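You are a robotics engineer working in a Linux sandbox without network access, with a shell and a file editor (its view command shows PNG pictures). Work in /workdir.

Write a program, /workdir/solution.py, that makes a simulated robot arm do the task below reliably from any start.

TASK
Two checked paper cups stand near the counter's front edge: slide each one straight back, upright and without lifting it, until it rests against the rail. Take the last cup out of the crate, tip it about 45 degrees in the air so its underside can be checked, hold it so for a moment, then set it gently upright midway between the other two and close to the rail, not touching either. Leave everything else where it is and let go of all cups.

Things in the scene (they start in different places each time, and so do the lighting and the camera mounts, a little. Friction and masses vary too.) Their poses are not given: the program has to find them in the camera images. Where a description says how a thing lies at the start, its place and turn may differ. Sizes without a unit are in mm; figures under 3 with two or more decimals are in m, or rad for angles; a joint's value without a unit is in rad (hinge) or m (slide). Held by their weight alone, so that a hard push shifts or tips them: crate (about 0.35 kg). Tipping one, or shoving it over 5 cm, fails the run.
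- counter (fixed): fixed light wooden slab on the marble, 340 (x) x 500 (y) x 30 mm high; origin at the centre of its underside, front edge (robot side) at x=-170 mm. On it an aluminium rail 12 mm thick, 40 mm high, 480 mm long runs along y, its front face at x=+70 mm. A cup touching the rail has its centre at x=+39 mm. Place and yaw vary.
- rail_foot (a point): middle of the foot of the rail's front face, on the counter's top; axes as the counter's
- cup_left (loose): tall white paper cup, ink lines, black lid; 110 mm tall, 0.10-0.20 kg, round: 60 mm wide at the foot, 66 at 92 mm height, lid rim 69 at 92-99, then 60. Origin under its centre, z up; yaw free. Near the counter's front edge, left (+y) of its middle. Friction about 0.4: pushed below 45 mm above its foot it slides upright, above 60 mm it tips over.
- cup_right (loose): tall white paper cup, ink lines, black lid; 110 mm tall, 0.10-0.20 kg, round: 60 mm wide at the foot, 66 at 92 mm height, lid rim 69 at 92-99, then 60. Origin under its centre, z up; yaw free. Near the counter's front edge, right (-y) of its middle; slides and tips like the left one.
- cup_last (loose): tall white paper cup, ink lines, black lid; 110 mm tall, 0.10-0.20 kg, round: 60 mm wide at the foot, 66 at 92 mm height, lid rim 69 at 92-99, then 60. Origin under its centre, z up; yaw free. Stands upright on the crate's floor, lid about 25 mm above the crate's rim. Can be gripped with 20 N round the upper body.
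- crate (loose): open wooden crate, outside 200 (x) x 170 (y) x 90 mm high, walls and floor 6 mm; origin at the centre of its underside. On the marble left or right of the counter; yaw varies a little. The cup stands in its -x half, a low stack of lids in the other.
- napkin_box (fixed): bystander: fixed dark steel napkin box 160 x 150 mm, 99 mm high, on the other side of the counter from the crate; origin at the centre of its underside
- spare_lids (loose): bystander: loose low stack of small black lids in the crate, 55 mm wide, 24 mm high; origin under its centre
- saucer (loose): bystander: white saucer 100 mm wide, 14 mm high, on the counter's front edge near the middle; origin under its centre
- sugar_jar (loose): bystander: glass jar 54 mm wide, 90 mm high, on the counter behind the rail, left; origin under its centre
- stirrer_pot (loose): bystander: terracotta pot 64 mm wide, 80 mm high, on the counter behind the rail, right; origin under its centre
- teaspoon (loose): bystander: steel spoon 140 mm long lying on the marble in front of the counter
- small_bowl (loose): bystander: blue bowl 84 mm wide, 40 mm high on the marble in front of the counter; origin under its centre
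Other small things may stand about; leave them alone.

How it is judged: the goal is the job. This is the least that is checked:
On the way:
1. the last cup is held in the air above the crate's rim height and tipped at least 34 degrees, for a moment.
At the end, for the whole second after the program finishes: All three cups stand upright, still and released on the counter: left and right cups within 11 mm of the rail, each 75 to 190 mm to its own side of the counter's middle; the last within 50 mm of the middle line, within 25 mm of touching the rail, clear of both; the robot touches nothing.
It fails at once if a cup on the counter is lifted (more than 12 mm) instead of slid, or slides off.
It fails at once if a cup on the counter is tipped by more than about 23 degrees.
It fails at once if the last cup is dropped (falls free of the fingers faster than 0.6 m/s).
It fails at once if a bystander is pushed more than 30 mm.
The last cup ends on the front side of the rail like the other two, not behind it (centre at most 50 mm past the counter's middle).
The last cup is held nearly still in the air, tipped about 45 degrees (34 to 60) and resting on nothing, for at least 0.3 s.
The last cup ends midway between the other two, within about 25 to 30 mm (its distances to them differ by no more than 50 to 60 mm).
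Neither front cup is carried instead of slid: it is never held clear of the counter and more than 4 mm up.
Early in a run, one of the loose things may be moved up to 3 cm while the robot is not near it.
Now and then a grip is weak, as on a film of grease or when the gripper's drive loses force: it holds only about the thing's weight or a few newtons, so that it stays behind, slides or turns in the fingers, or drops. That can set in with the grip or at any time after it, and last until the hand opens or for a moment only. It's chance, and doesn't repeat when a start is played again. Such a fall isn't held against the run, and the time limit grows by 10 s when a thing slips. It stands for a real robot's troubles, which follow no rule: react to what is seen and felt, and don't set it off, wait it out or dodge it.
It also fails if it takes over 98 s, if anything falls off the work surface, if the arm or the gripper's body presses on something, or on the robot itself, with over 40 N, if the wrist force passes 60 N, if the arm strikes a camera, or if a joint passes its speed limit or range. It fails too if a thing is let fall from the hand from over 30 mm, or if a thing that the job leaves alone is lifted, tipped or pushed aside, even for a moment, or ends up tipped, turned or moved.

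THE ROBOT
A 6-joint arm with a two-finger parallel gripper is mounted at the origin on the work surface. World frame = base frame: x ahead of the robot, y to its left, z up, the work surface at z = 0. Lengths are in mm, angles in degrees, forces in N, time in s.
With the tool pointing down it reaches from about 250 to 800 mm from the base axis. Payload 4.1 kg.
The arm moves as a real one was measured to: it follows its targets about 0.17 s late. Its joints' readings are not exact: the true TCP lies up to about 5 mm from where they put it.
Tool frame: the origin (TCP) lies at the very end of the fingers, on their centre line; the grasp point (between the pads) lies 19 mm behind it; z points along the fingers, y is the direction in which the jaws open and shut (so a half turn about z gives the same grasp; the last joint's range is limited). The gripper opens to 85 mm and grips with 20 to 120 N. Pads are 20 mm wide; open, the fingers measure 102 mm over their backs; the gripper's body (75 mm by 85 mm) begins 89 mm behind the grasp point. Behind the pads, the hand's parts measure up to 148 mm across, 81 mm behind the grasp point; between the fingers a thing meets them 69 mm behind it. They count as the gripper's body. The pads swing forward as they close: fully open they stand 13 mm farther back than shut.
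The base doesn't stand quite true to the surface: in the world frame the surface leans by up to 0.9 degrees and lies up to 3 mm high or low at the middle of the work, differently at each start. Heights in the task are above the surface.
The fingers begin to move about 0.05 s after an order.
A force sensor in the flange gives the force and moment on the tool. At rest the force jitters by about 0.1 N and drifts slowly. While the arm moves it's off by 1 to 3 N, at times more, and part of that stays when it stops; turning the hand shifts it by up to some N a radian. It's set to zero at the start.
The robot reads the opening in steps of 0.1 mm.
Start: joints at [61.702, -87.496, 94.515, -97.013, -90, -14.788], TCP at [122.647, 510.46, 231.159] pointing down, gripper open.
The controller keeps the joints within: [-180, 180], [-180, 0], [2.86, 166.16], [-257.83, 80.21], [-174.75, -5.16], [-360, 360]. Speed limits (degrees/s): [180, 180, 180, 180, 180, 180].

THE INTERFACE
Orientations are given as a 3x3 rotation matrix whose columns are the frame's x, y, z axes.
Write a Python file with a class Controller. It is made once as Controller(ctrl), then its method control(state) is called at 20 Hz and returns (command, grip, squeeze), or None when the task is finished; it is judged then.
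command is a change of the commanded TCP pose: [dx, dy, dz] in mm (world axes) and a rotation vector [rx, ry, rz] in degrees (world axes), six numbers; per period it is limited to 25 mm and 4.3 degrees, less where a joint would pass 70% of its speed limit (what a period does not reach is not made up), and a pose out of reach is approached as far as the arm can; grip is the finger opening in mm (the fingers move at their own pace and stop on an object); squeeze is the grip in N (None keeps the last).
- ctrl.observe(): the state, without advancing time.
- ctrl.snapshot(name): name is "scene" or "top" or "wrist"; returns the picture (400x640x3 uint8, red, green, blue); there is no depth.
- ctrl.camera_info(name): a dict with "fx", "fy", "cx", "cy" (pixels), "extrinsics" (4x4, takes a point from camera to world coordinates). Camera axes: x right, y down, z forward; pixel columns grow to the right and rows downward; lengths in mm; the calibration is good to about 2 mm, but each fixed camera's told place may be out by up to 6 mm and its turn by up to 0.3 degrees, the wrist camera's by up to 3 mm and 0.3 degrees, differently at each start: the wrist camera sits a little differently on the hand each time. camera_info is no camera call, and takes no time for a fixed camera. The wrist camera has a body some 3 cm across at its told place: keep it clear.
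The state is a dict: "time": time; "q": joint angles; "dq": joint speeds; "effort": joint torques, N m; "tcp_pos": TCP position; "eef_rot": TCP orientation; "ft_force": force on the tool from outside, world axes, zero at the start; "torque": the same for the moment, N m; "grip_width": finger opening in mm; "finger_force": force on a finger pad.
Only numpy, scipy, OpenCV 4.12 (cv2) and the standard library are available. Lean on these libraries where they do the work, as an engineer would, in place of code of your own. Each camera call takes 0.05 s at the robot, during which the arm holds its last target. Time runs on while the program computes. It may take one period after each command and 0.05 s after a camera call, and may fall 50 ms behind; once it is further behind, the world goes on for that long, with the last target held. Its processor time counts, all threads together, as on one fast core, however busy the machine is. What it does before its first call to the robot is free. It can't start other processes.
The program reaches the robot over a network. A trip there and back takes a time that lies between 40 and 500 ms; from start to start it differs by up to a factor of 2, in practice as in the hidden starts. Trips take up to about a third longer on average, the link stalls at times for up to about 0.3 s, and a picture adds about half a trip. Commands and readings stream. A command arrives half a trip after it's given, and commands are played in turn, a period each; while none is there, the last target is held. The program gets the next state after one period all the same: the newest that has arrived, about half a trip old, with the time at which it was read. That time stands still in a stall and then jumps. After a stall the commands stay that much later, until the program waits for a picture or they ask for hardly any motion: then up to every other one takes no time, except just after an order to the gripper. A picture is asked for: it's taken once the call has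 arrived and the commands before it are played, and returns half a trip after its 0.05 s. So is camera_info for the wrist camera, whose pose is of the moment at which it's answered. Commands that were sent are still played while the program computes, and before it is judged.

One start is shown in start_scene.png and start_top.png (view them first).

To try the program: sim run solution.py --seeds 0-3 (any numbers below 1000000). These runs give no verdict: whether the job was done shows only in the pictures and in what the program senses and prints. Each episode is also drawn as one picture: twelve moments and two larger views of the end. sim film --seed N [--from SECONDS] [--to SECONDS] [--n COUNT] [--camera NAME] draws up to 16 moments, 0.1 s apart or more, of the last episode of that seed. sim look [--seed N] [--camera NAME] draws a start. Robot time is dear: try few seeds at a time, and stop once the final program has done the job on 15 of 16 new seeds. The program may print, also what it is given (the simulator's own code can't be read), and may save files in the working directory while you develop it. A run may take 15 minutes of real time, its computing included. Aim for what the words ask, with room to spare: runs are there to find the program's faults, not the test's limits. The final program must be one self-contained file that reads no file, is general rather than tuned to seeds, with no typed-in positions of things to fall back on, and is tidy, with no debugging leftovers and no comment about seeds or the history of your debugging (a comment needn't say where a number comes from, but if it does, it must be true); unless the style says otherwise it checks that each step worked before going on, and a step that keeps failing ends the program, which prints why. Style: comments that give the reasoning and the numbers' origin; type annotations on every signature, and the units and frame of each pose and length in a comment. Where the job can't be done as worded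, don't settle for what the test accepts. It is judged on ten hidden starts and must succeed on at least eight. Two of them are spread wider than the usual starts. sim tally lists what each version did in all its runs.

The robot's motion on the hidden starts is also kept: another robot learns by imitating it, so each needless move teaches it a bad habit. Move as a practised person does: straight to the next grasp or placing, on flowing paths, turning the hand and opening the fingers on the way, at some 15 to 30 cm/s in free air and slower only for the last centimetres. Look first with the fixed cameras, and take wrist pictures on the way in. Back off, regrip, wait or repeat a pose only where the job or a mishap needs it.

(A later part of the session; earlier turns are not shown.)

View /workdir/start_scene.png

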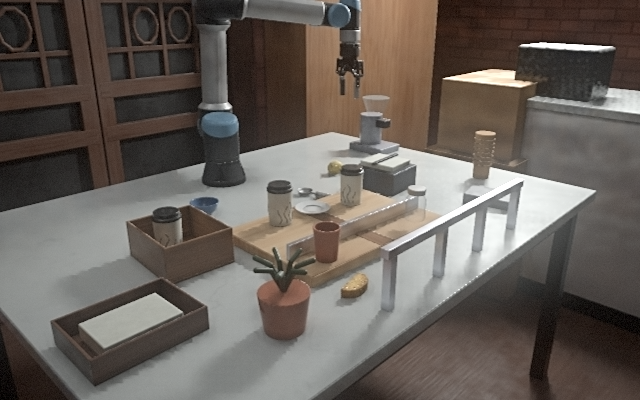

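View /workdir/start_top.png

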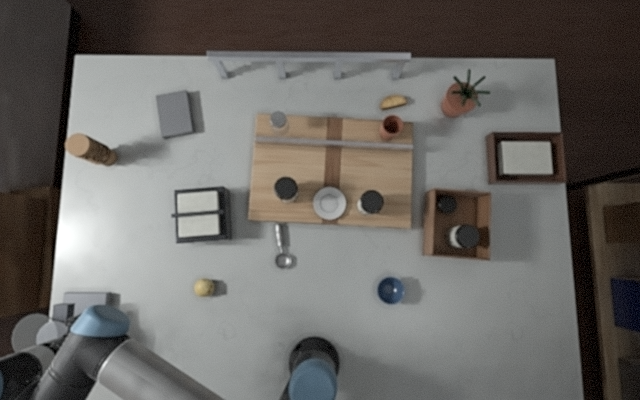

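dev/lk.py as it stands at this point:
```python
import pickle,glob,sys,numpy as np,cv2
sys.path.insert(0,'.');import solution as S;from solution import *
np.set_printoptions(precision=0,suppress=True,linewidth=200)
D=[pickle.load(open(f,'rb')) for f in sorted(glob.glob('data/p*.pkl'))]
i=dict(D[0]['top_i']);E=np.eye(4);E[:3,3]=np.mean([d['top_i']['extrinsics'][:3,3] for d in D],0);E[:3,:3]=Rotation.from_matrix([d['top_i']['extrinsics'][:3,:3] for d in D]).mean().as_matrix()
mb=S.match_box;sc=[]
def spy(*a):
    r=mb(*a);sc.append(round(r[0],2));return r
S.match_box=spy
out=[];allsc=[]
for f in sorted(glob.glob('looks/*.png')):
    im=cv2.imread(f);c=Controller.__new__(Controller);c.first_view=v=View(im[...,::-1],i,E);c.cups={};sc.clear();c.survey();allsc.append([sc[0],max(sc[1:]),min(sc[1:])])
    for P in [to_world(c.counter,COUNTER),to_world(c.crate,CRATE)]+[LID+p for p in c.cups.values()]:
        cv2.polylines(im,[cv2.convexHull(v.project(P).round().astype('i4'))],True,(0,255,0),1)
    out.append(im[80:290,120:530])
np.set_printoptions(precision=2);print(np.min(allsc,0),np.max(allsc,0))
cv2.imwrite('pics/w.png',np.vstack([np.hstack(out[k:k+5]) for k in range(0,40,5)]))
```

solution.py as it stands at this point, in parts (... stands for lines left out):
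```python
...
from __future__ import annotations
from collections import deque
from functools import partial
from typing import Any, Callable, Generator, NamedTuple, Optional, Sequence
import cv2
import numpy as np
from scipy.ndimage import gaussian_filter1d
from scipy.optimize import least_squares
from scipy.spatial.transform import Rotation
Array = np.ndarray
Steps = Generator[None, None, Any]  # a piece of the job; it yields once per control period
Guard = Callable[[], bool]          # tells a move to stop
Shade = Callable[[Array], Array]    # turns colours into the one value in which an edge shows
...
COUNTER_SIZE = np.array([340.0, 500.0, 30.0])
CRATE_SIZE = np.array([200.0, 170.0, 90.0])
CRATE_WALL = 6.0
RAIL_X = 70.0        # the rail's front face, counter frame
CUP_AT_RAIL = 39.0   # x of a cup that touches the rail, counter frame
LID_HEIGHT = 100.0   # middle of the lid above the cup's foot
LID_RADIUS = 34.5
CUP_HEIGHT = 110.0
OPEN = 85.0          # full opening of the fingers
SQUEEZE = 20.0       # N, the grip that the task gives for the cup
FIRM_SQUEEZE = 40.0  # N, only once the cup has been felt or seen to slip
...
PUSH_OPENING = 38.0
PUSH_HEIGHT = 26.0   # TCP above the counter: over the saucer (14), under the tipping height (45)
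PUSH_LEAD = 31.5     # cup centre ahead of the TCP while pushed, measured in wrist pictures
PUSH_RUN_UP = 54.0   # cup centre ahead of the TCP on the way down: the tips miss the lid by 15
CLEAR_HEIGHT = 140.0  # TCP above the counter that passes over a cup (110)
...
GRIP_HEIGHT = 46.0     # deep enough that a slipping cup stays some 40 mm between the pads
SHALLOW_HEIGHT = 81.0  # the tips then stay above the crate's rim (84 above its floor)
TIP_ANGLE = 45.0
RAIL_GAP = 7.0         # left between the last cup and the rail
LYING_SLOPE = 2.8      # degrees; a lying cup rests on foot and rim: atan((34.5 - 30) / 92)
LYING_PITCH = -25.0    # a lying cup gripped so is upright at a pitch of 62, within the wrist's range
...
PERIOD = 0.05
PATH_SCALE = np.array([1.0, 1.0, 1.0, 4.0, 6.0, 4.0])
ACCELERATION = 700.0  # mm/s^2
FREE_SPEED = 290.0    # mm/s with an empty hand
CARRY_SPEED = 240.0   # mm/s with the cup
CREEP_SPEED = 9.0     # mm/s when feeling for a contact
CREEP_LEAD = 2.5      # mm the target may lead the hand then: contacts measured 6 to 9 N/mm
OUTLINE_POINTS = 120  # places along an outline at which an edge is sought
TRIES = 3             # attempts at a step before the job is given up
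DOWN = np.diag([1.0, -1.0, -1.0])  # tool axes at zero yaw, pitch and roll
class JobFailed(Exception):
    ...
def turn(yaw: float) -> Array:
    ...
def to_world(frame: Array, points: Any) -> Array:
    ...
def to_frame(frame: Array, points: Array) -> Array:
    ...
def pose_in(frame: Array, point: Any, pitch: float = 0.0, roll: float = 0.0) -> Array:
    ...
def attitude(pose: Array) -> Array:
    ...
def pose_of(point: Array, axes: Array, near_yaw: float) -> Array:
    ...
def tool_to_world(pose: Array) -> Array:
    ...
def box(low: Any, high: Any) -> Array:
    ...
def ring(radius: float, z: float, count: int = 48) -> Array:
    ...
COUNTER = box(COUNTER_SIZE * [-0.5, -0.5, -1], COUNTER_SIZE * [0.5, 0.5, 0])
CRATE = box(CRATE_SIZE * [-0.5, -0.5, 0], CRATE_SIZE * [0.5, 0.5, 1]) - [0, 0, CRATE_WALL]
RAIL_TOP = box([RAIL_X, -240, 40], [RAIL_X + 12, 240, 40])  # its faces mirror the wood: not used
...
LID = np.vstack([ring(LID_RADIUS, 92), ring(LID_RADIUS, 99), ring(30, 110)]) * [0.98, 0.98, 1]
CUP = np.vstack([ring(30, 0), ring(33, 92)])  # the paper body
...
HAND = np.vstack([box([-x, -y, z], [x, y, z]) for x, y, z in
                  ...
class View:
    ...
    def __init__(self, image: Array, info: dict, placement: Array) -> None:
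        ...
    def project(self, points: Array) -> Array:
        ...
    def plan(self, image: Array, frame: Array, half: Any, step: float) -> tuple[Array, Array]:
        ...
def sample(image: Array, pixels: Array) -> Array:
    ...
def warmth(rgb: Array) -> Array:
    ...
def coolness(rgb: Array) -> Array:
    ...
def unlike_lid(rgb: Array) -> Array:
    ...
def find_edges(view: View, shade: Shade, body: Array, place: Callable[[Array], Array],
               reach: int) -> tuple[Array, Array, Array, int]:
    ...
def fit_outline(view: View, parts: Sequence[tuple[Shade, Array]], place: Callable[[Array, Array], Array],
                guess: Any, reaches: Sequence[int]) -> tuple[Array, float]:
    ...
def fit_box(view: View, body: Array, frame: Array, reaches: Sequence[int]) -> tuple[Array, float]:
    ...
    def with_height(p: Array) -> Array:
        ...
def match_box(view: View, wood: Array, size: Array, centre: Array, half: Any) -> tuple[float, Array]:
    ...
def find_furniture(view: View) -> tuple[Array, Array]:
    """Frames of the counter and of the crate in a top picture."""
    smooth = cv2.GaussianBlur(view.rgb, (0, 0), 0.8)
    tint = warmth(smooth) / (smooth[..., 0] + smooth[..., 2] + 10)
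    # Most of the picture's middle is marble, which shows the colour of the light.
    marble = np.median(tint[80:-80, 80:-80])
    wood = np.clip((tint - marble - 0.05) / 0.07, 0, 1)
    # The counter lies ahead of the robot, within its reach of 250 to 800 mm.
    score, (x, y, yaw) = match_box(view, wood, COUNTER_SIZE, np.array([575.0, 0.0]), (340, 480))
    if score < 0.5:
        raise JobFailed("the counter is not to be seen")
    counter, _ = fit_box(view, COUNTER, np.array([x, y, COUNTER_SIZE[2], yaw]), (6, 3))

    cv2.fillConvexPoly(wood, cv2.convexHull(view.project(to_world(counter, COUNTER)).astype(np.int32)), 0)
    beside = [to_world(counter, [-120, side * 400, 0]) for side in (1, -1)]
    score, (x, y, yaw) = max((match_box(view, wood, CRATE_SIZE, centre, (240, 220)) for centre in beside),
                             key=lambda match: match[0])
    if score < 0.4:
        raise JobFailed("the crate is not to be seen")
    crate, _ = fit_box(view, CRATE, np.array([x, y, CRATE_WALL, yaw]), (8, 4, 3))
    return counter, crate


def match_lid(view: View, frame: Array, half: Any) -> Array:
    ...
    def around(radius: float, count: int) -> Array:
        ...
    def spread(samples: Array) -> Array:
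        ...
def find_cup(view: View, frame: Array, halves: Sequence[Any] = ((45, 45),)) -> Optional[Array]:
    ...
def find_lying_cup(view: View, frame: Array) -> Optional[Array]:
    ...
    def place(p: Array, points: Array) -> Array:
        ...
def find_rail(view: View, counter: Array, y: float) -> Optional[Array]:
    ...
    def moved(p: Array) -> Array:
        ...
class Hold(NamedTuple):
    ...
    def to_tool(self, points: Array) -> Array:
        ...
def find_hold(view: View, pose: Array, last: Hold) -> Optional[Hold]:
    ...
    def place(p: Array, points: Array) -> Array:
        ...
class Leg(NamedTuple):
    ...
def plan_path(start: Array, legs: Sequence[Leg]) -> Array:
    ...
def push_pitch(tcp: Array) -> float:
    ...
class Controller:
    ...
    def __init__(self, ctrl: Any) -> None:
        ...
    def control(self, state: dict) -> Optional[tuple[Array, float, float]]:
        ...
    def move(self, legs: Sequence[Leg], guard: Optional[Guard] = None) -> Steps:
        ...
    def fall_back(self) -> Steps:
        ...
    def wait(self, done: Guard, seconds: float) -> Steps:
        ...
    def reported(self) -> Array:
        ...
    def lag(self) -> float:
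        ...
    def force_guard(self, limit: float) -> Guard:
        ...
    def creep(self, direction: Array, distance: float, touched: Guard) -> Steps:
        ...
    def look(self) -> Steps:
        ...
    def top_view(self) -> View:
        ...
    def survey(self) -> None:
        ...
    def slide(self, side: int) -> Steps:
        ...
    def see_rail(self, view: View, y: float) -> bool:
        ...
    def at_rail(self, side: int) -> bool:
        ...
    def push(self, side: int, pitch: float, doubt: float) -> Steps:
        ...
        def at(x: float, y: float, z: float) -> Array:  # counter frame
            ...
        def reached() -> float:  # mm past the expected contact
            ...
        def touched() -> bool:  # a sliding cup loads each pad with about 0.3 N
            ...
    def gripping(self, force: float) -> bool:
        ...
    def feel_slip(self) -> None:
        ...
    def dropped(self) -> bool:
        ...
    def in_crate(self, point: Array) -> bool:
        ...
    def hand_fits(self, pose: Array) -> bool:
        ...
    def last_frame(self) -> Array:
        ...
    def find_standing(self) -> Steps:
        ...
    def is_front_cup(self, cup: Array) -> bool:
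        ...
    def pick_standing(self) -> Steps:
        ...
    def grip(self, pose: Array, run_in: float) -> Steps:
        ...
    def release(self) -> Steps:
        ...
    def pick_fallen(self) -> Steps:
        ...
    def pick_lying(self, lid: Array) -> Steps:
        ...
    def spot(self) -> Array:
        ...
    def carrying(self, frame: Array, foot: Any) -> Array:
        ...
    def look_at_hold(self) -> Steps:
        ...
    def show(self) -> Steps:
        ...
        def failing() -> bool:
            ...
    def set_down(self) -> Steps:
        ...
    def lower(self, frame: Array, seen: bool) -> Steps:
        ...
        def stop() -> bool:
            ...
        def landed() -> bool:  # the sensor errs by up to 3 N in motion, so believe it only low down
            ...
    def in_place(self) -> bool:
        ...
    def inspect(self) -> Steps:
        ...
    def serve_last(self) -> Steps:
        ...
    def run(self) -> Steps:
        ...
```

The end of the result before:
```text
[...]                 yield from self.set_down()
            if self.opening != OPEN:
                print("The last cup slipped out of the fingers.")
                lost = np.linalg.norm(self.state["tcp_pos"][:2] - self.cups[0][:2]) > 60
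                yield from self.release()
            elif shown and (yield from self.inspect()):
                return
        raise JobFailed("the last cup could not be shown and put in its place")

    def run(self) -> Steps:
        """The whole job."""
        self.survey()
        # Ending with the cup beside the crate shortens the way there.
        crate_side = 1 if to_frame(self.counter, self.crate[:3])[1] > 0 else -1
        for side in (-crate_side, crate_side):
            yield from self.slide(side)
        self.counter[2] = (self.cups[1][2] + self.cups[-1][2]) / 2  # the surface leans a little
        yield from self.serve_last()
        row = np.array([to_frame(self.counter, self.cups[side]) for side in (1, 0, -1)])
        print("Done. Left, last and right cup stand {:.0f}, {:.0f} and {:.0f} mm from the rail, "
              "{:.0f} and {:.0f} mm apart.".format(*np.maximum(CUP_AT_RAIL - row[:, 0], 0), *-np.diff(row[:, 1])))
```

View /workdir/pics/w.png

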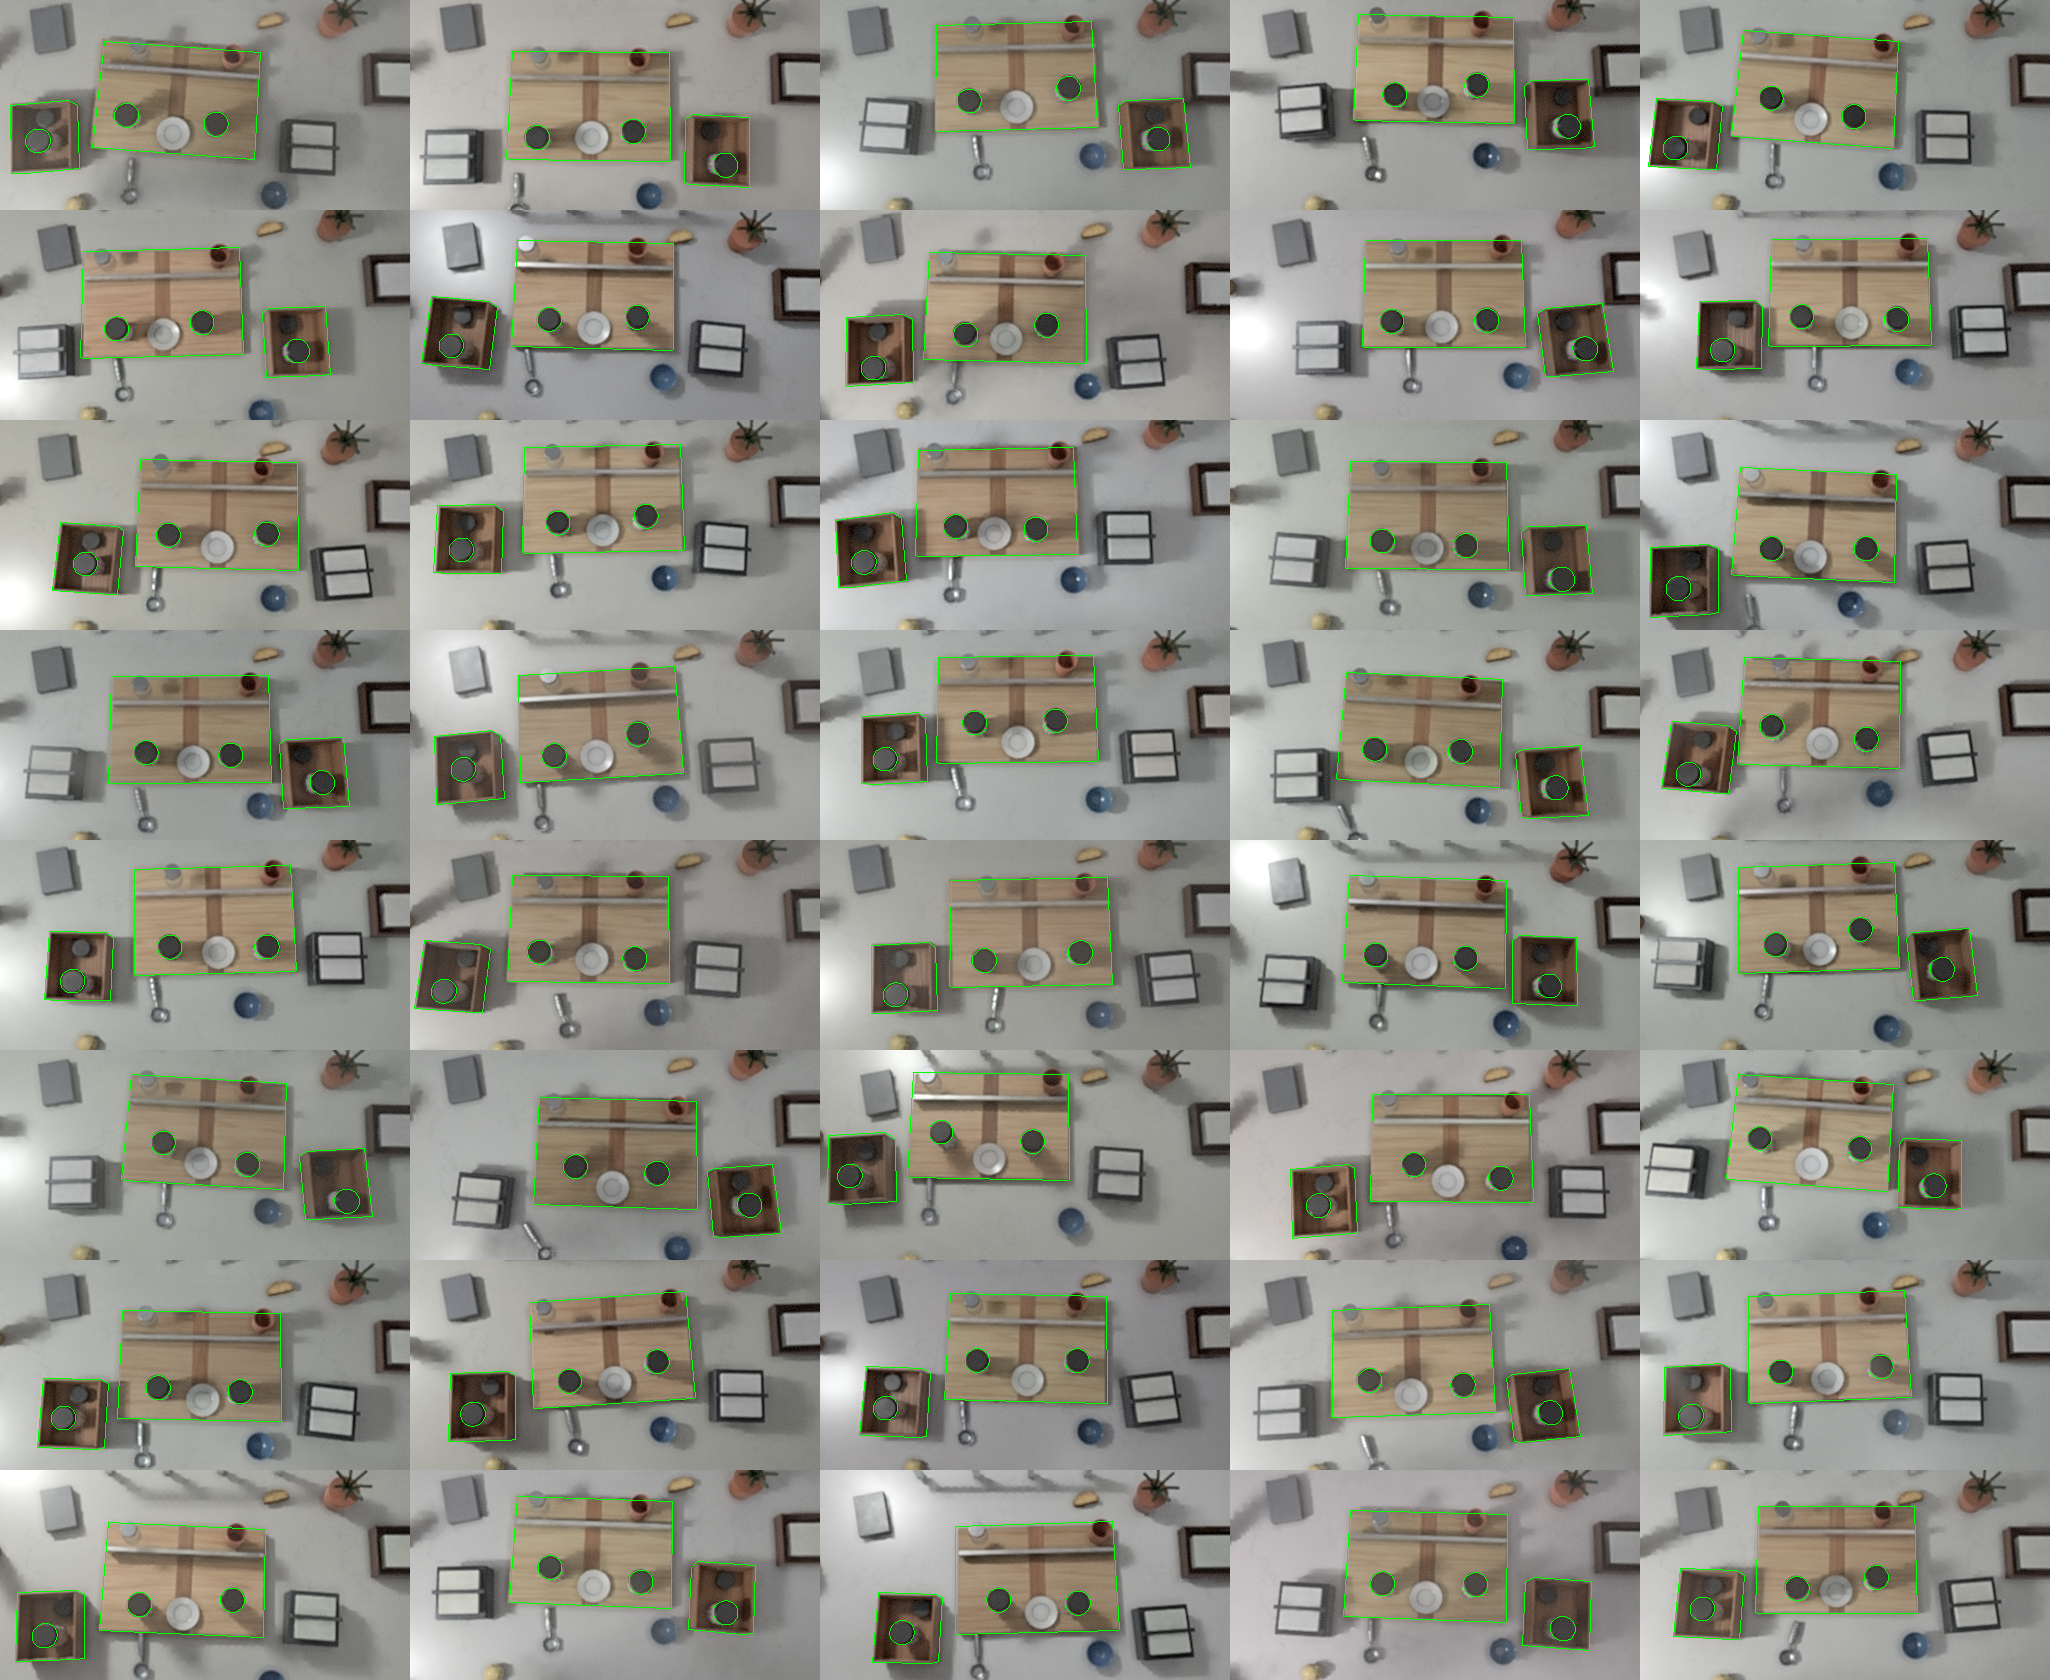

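```bash
cd /workdir; sed -i 's|(tint - marble - 0.05) / 0.07|(tint - marble - 0.035) / 0.05|' solution.py; cp pics/w.png pics/w_old.png; python3 dev/lk.py; python3 -c "
import cv2,numpy as np
a,b=[cv2.imread(f'pics/{n}.png') for n in('w','w_old')];g=lambda i:((i==(0,255,0)).all(-1)).astype('u1')
print('overlay pixels moved >2px:',(g(a)&~cv2.dilate(g(b),np.ones((5,5),'u1')).astype(bool)).sum())"
sed -i 's/    if score < 0.4:/    if score < 0.35:/' solution.py; python3 -m pyflakes solution.py 2>&1 | head; sim run solution.py --seeds 200-207
```

```text
[0.8  0.64 0.03] [0.86 0.8  0.34]
overlay pixels moved >2px: 0
seed 200: ran (26.17 s, 0.09 s of it while the program computed)
  peaks (forces smoothed over 0.04 s; joint_speed as a share of its limit): {'wrist_N': 15.53, 'joint_speed': 0.33}
  printed:
    Done. Left, last and right cup stand 0, 7 and 1 mm from the rail, 132 and 129 mm apart.
seed 201: ran (27.34 s, 0.07 s of it while the program computed)
  peaks (forces smoothed over 0.04 s; joint_speed as a share of its limit): {'wrist_N': 16.43, 'joint_speed': 0.37}
  printed:
    Done. Left, last and right cup stand 0, 7 and 0 mm from the rail, 142 and 140 mm apart.
seed 202: ran (26.02 s, 0.12 s of it while the program computed)
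  peaks (forces smoothed over 0.04 s; joint_speed as a share of its limit): {'wrist_N': 11.32, 'joint_speed': 0.35}
  printed:
    Done. Left, last and right cup stand 0, 6 and 0 mm from the rail, 139 and 139 mm apart.
seed 203: ran (26.12 s, 0.07 s of it while the program computed)
  peaks (forces smoothed over 0.04 s; joint_speed as a share of its limit): {'wrist_N': 16.08, 'joint_speed': 0.46}
  printed:
    Done. Left, last and right cup stand 0, 6 and 0 mm from the rail, 121 and 120 mm apart.
seed 204: ran (25.66 s, 0.07 s of it while the program computed)
  peaks (forces smoothed over 0.04 s; joint_speed as a share of its limit): {'wrist_N': 11.49, 'joint_speed': 0.33}
  printed:
    Done. Left, last and right cup stand 0, 7 and 0 mm from the rail, 122 and 120 mm apart.
seed 205: ran (25.5 s, 0.08 s of it while the program computed)
  peaks (forces smoothed over 0.04 s; joint_speed as a share of its limit): {'wrist_N': 10.67, 'joint_speed': 0.32}
  printed:
    Done. Left, last and right cup stand 0, 7 and 0 mm from the rail, 137 and 135 mm apart.
seed 206: ran (25.37 s, 0.06 s of it while the program computed)
  peaks (forces smoothed over 0.04 s; joint_speed as a share of its limit): {'wrist_N': 13.93, 'joint_speed': 0.36}
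  printed:
    Done. Left, last and right cup stand 0, 7 and 0 mm from the rail, 137 and 140 mm apart.
seed 207: ran (27.24 s, 0.07 s of it while the program computed)
  peaks (forces smoothed over 0.04 s; joint_speed as a share of its limit): {'wrist_N': 11.46, 'joint_speed': 0.3}
  printed:
    Done. Left, last and right cup stand 0, 7 and 0 mm from the rail, 135 and 133 mm apart.
seed 200 drawn, picture: /workdir/pics/film_49_200.png
seed 201 drawn, picture: /workdir/pics/film_49_201.png
seed 202 drawn, picture: /workdir/pics/film_49_202.png
seed 203 drawn, picture: /workdir/pics/film_49_203.png
seed 204 drawn, picture: /workdir/pics/film_49_204.png
seed 205 drawn, picture: /workdir/pics/film_49_205.png
seed 206 drawn, picture: /workdir/pics/film_49_206.png
seed 207 drawn, picture: /workdir/pics/film_49_207.png
8 run
```

```bash
cd /workdir; sim run solution.py --seeds 208-215 | grep -v drawn; sim tally | tail -2; python3 - <<'E'
import cv2,glob,numpy as np
fs=sorted(glob.glob('pics/film_*_2[01][0-9].png'),key=lambda f:f[-7:])
ims=[cv2.resize(cv2.imread(f)[675:,:600],(480,360),interpolation=cv2.INTER_AREA) for f in fs]
cv2.imwrite('pics/w.png',np.vstack([np.hstack(ims[k:k+4]) for k in range(0,16,4)]))
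E
sim film --seed 203 --from 2 --to 25 --n 16
```

View /workdir/pics/w.png

```text
seed 208: ran (26.81 s, 0.14 s of it while the program computed)
  peaks (forces smoothed over 0.04 s; joint_speed as a share of its limit): {'wrist_N': 11.38, 'joint_speed': 0.26}
  printed:
    Done. Left, last and right cup stand 0, 7 and 0 mm from the rail, 129 and 134 mm apart.
seed 209: ran (26.07 s, 0.1 s of it while the program computed)
  peaks (forces smoothed over 0.04 s; joint_speed as a share of its limit): {'wrist_N': 11.14, 'joint_speed': 0.37}
  printed:
    Done. Left, last and right cup stand 0, 6 and 0 mm from the rail, 142 and 140 mm apart.
seed 210: ran (27.57 s, 0.09 s of it while the program computed)
  peaks (forces smoothed over 0.04 s; joint_speed as a share of its limit): {'wrist_N': 12.65, 'joint_speed': 0.27}
  printed:
    Done. Left, last and right cup stand 0, 7 and 0 mm from the rail, 122 and 126 mm apart.
seed 211: ran (26.58 s, 0.26 s of it while the program computed)
  peaks (forces smoothed over 0.04 s; joint_speed as a share of its limit): {'wrist_N': 11.72, 'joint_speed': 0.29}
  printed:
    Done. Left, last and right cup stand 0, 6 and 0 mm from the rail, 122 and 122 mm apart.
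seed 212: ran (25.67 s, 0.11 s of it while the program computed)
  peaks (forces smoothed over 0.04 s; joint_speed as a share of its limit): {'wrist_N': 11.09, 'joint_speed': 0.27}
  printed:
    Done. Left, last and right cup stand 0, 7 and 0 mm from the rail, 117 and 115 mm apart.
seed 213: ran (27.29 s, 0.08 s of it while the program computed)
  peaks (forces smoothed over 0.04 s; joint_speed as a share of its limit): {'wrist_N': 14.67, 'joint_speed': 0.31}
  printed:
    Done. Left, last and right cup stand 0, 8 and 1 mm from the rail, 118 and 118 mm apart.
seed 214: ran (26.25 s, 0.19 s of it while the program computed)
  peaks (forces smoothed over 0.04 s; joint_speed as a share of its limit): {'wrist_N': 13.67, 'joint_speed': 0.38}
  printed:
    Done. Left, last and right cup stand 0, 7 and 0 mm from the rail, 115 and 117 mm apart.
seed 215: ran (27.06 s, 0.18 s of it while the program computed)
  peaks (forces smoothed over 0.04 s; joint_speed as a share of its limit): {'wrist_N': 11.16, 'joint_speed': 0.34}
  printed:
    Done. Left, last and right cup stand 0, 5 and 0 mm from the rail, 133 and 132 mm apart.
8 run
version 16, dev/run.py: 2 runs, on seeds 24-25; peak wrist force 10 N, highest fall 43 mm, largest shift of a thing to be left alone 16 mm
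version 17, solution.py as it stands: 16 runs, on seeds 200-215; peak wrist force 16 N, highest fall 0 mm, largest shift of a thing to be left alone 0 mm
picture: /workdir/pics/part_3_203.png
```

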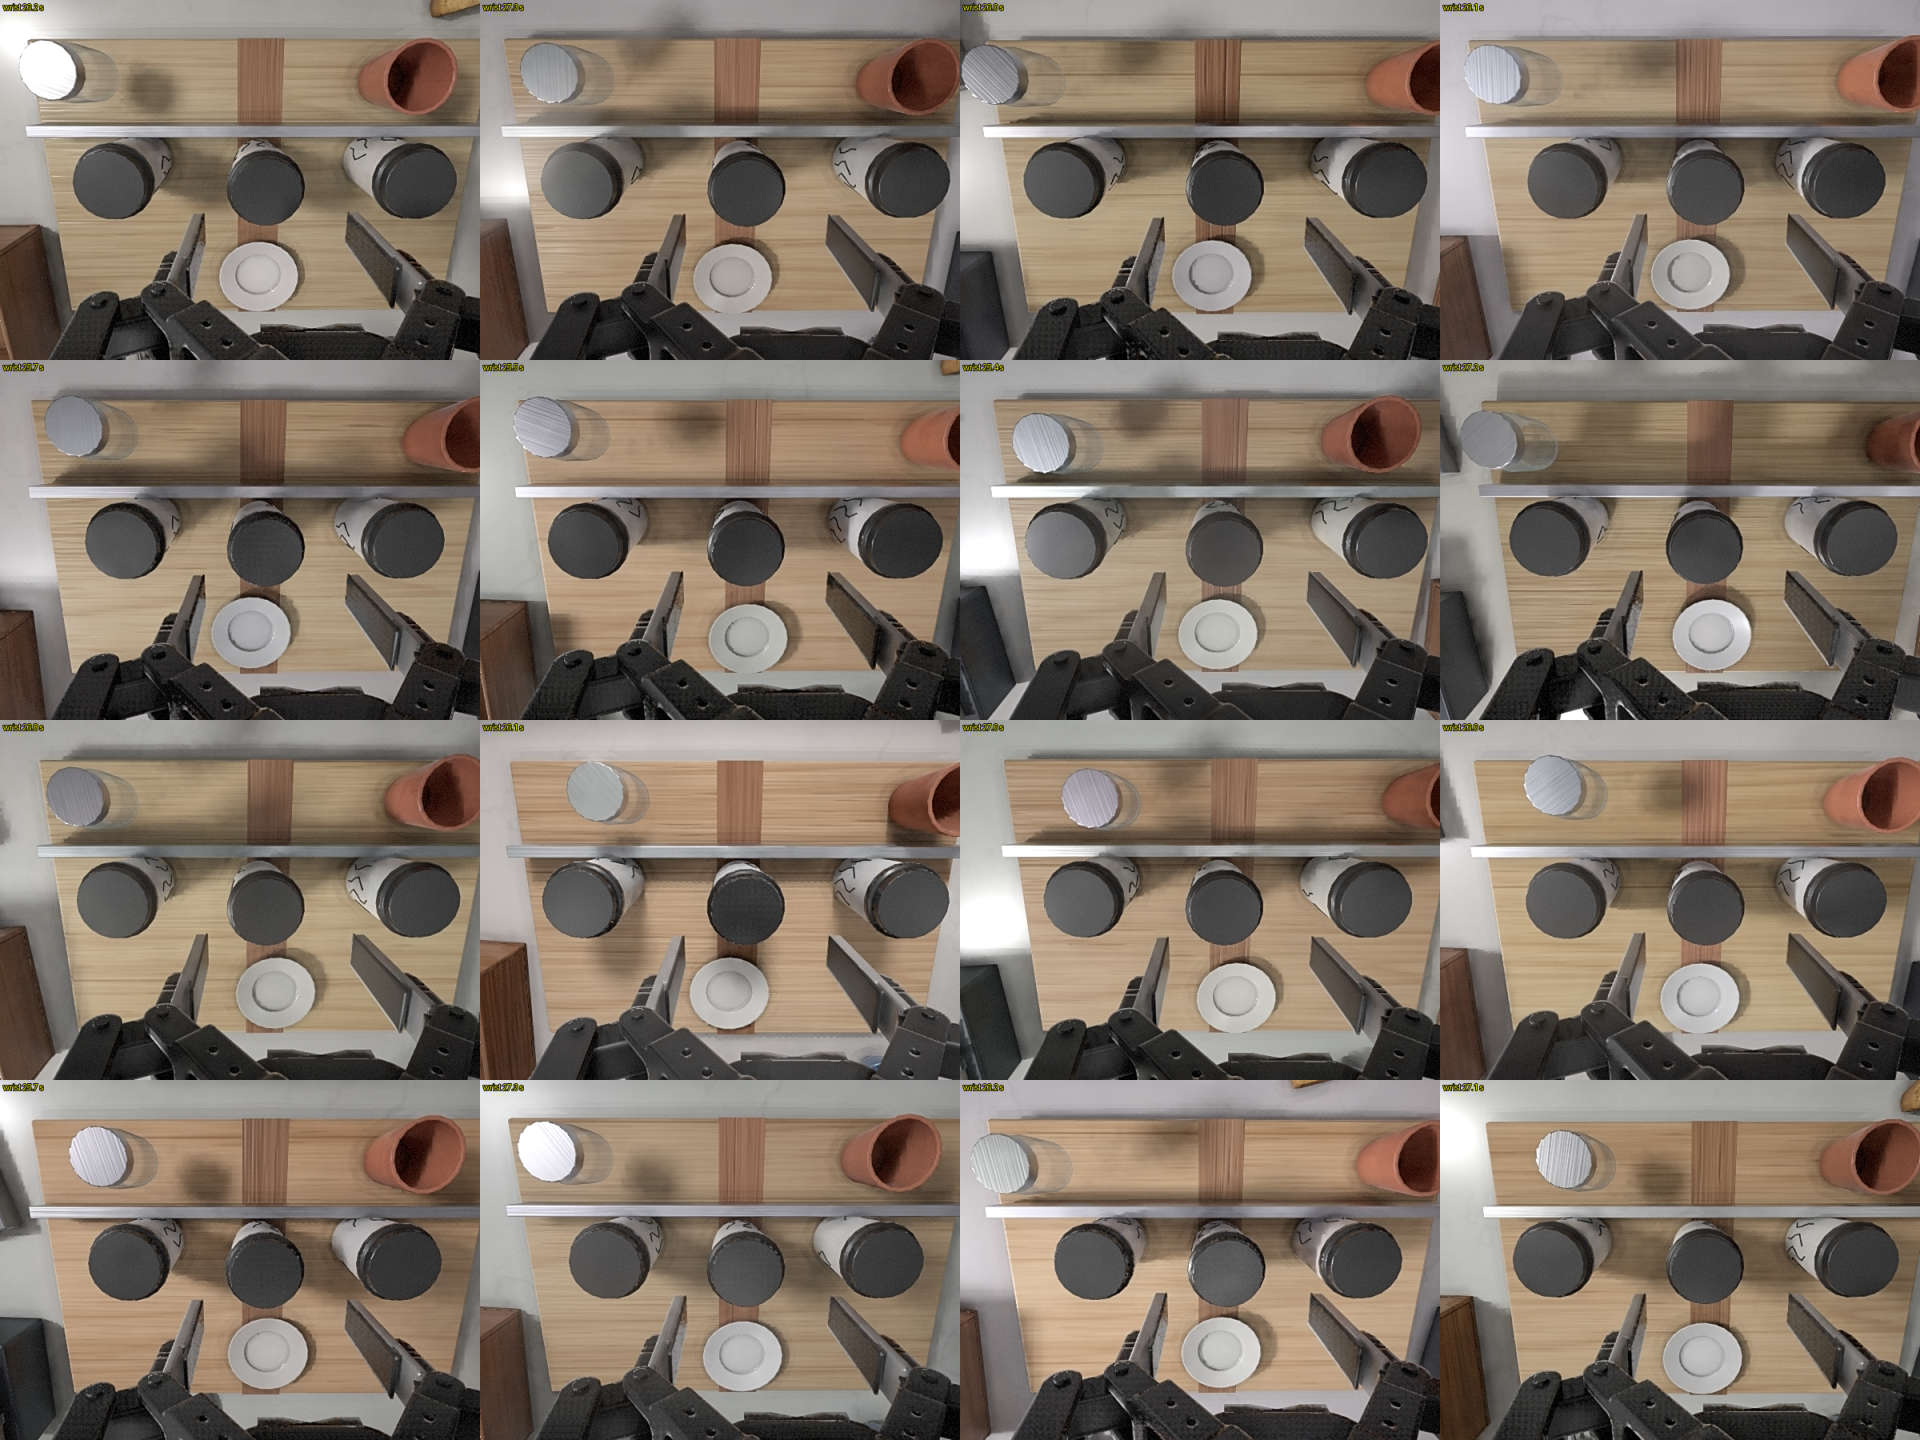

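View /workdir/pics/part_3_203.png

```bash
cd /workdir; sim film --seed 204 --from 17.6 --to 19.1 --n 16; grep -n -i -E "seed|pickle|open\(|debug|todo" solution.py; python3 - <<'E'
import ast
t=ast.parse(open('solution.py').read())
print([f.name for f in ast.walk(t) if isinstance(f,ast.FunctionDef) and (f.returns is None or any(a.annotation is None and a.arg!='self' for a in f.args.args))])
names=[n.id for n in ast.walk(t) if isinstance(n,ast.Name) and isinstance(n.ctx,ast.Load)]
print([x.targets[0].id for x in t.body if isinstance(x,ast.Assign) and x.targets[0].id not in names])
E
```

View /workdir/pics/part_4_204.png

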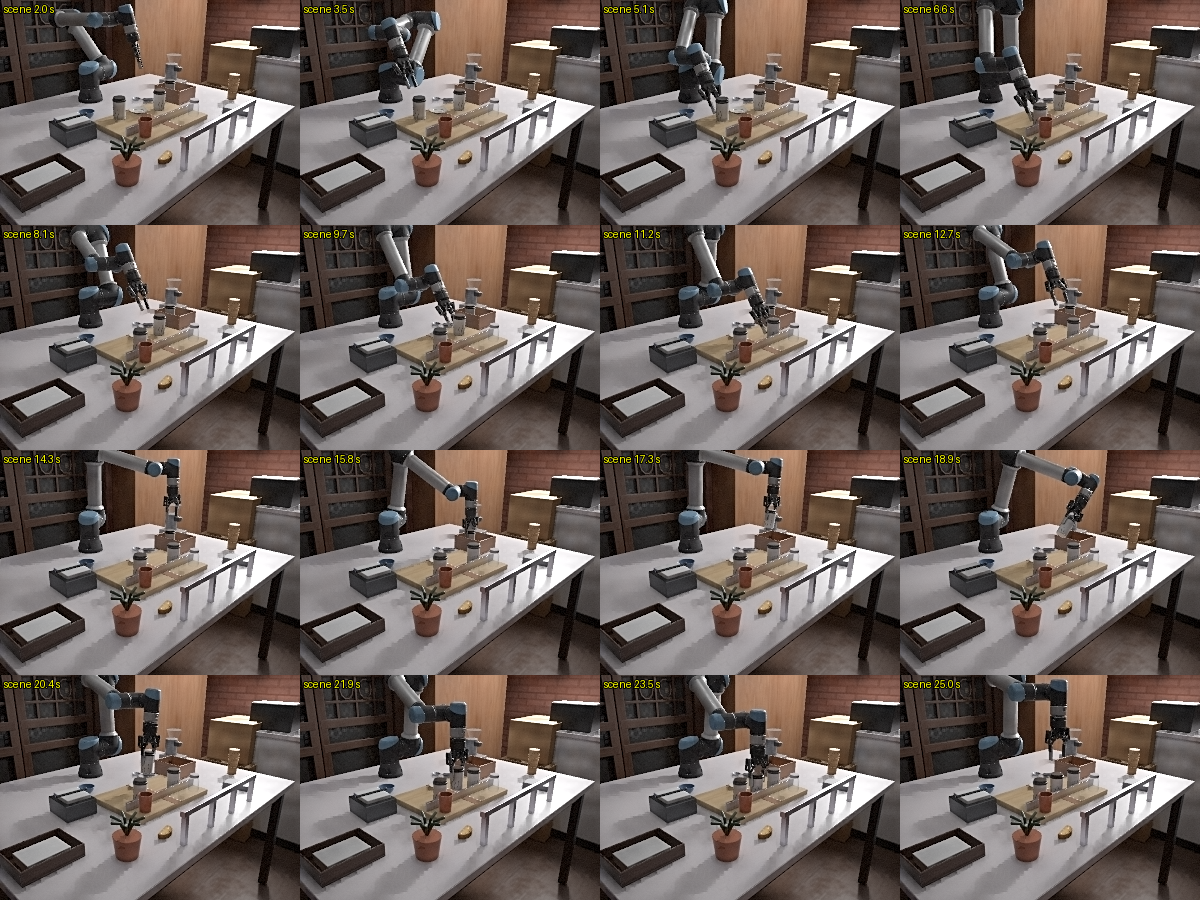

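```text
picture: /workdir/pics/part_4_204.png
[]
[]
```

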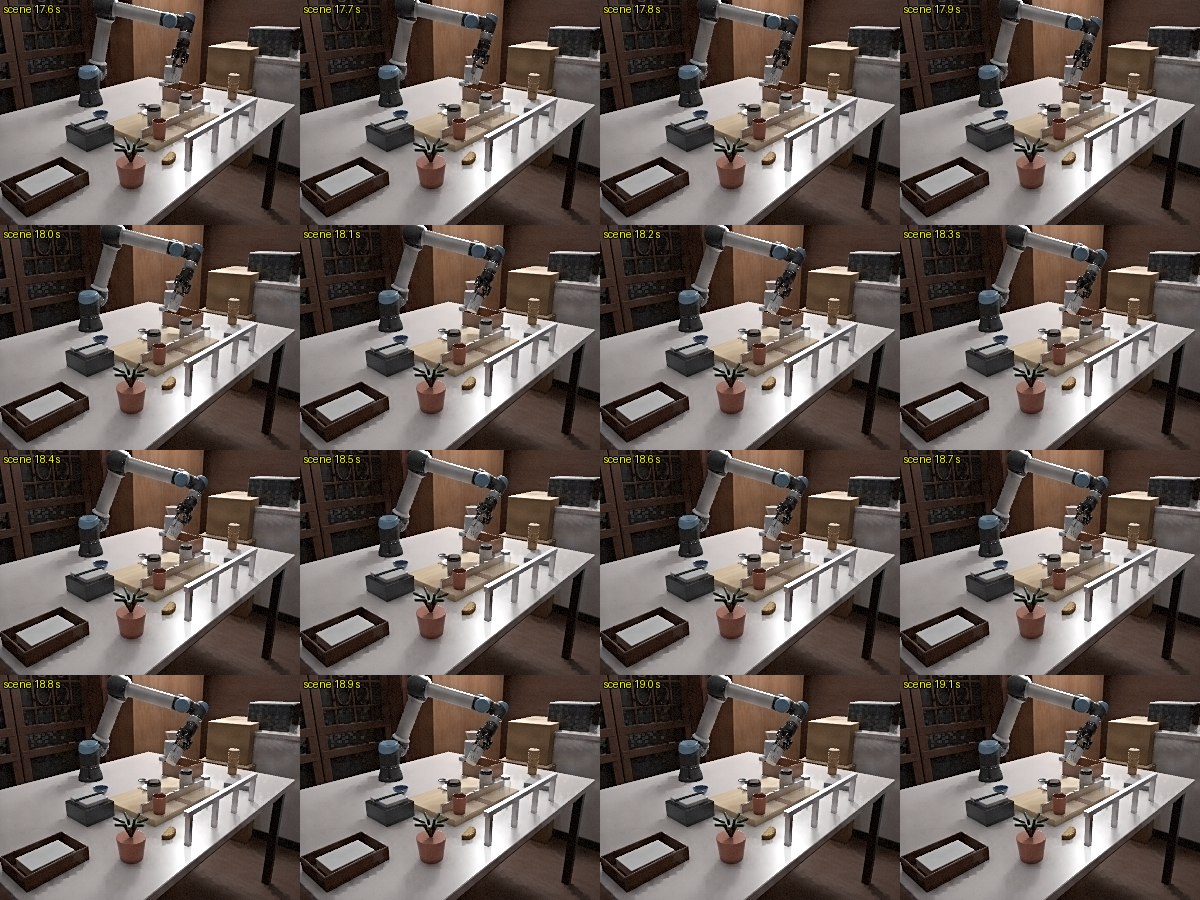

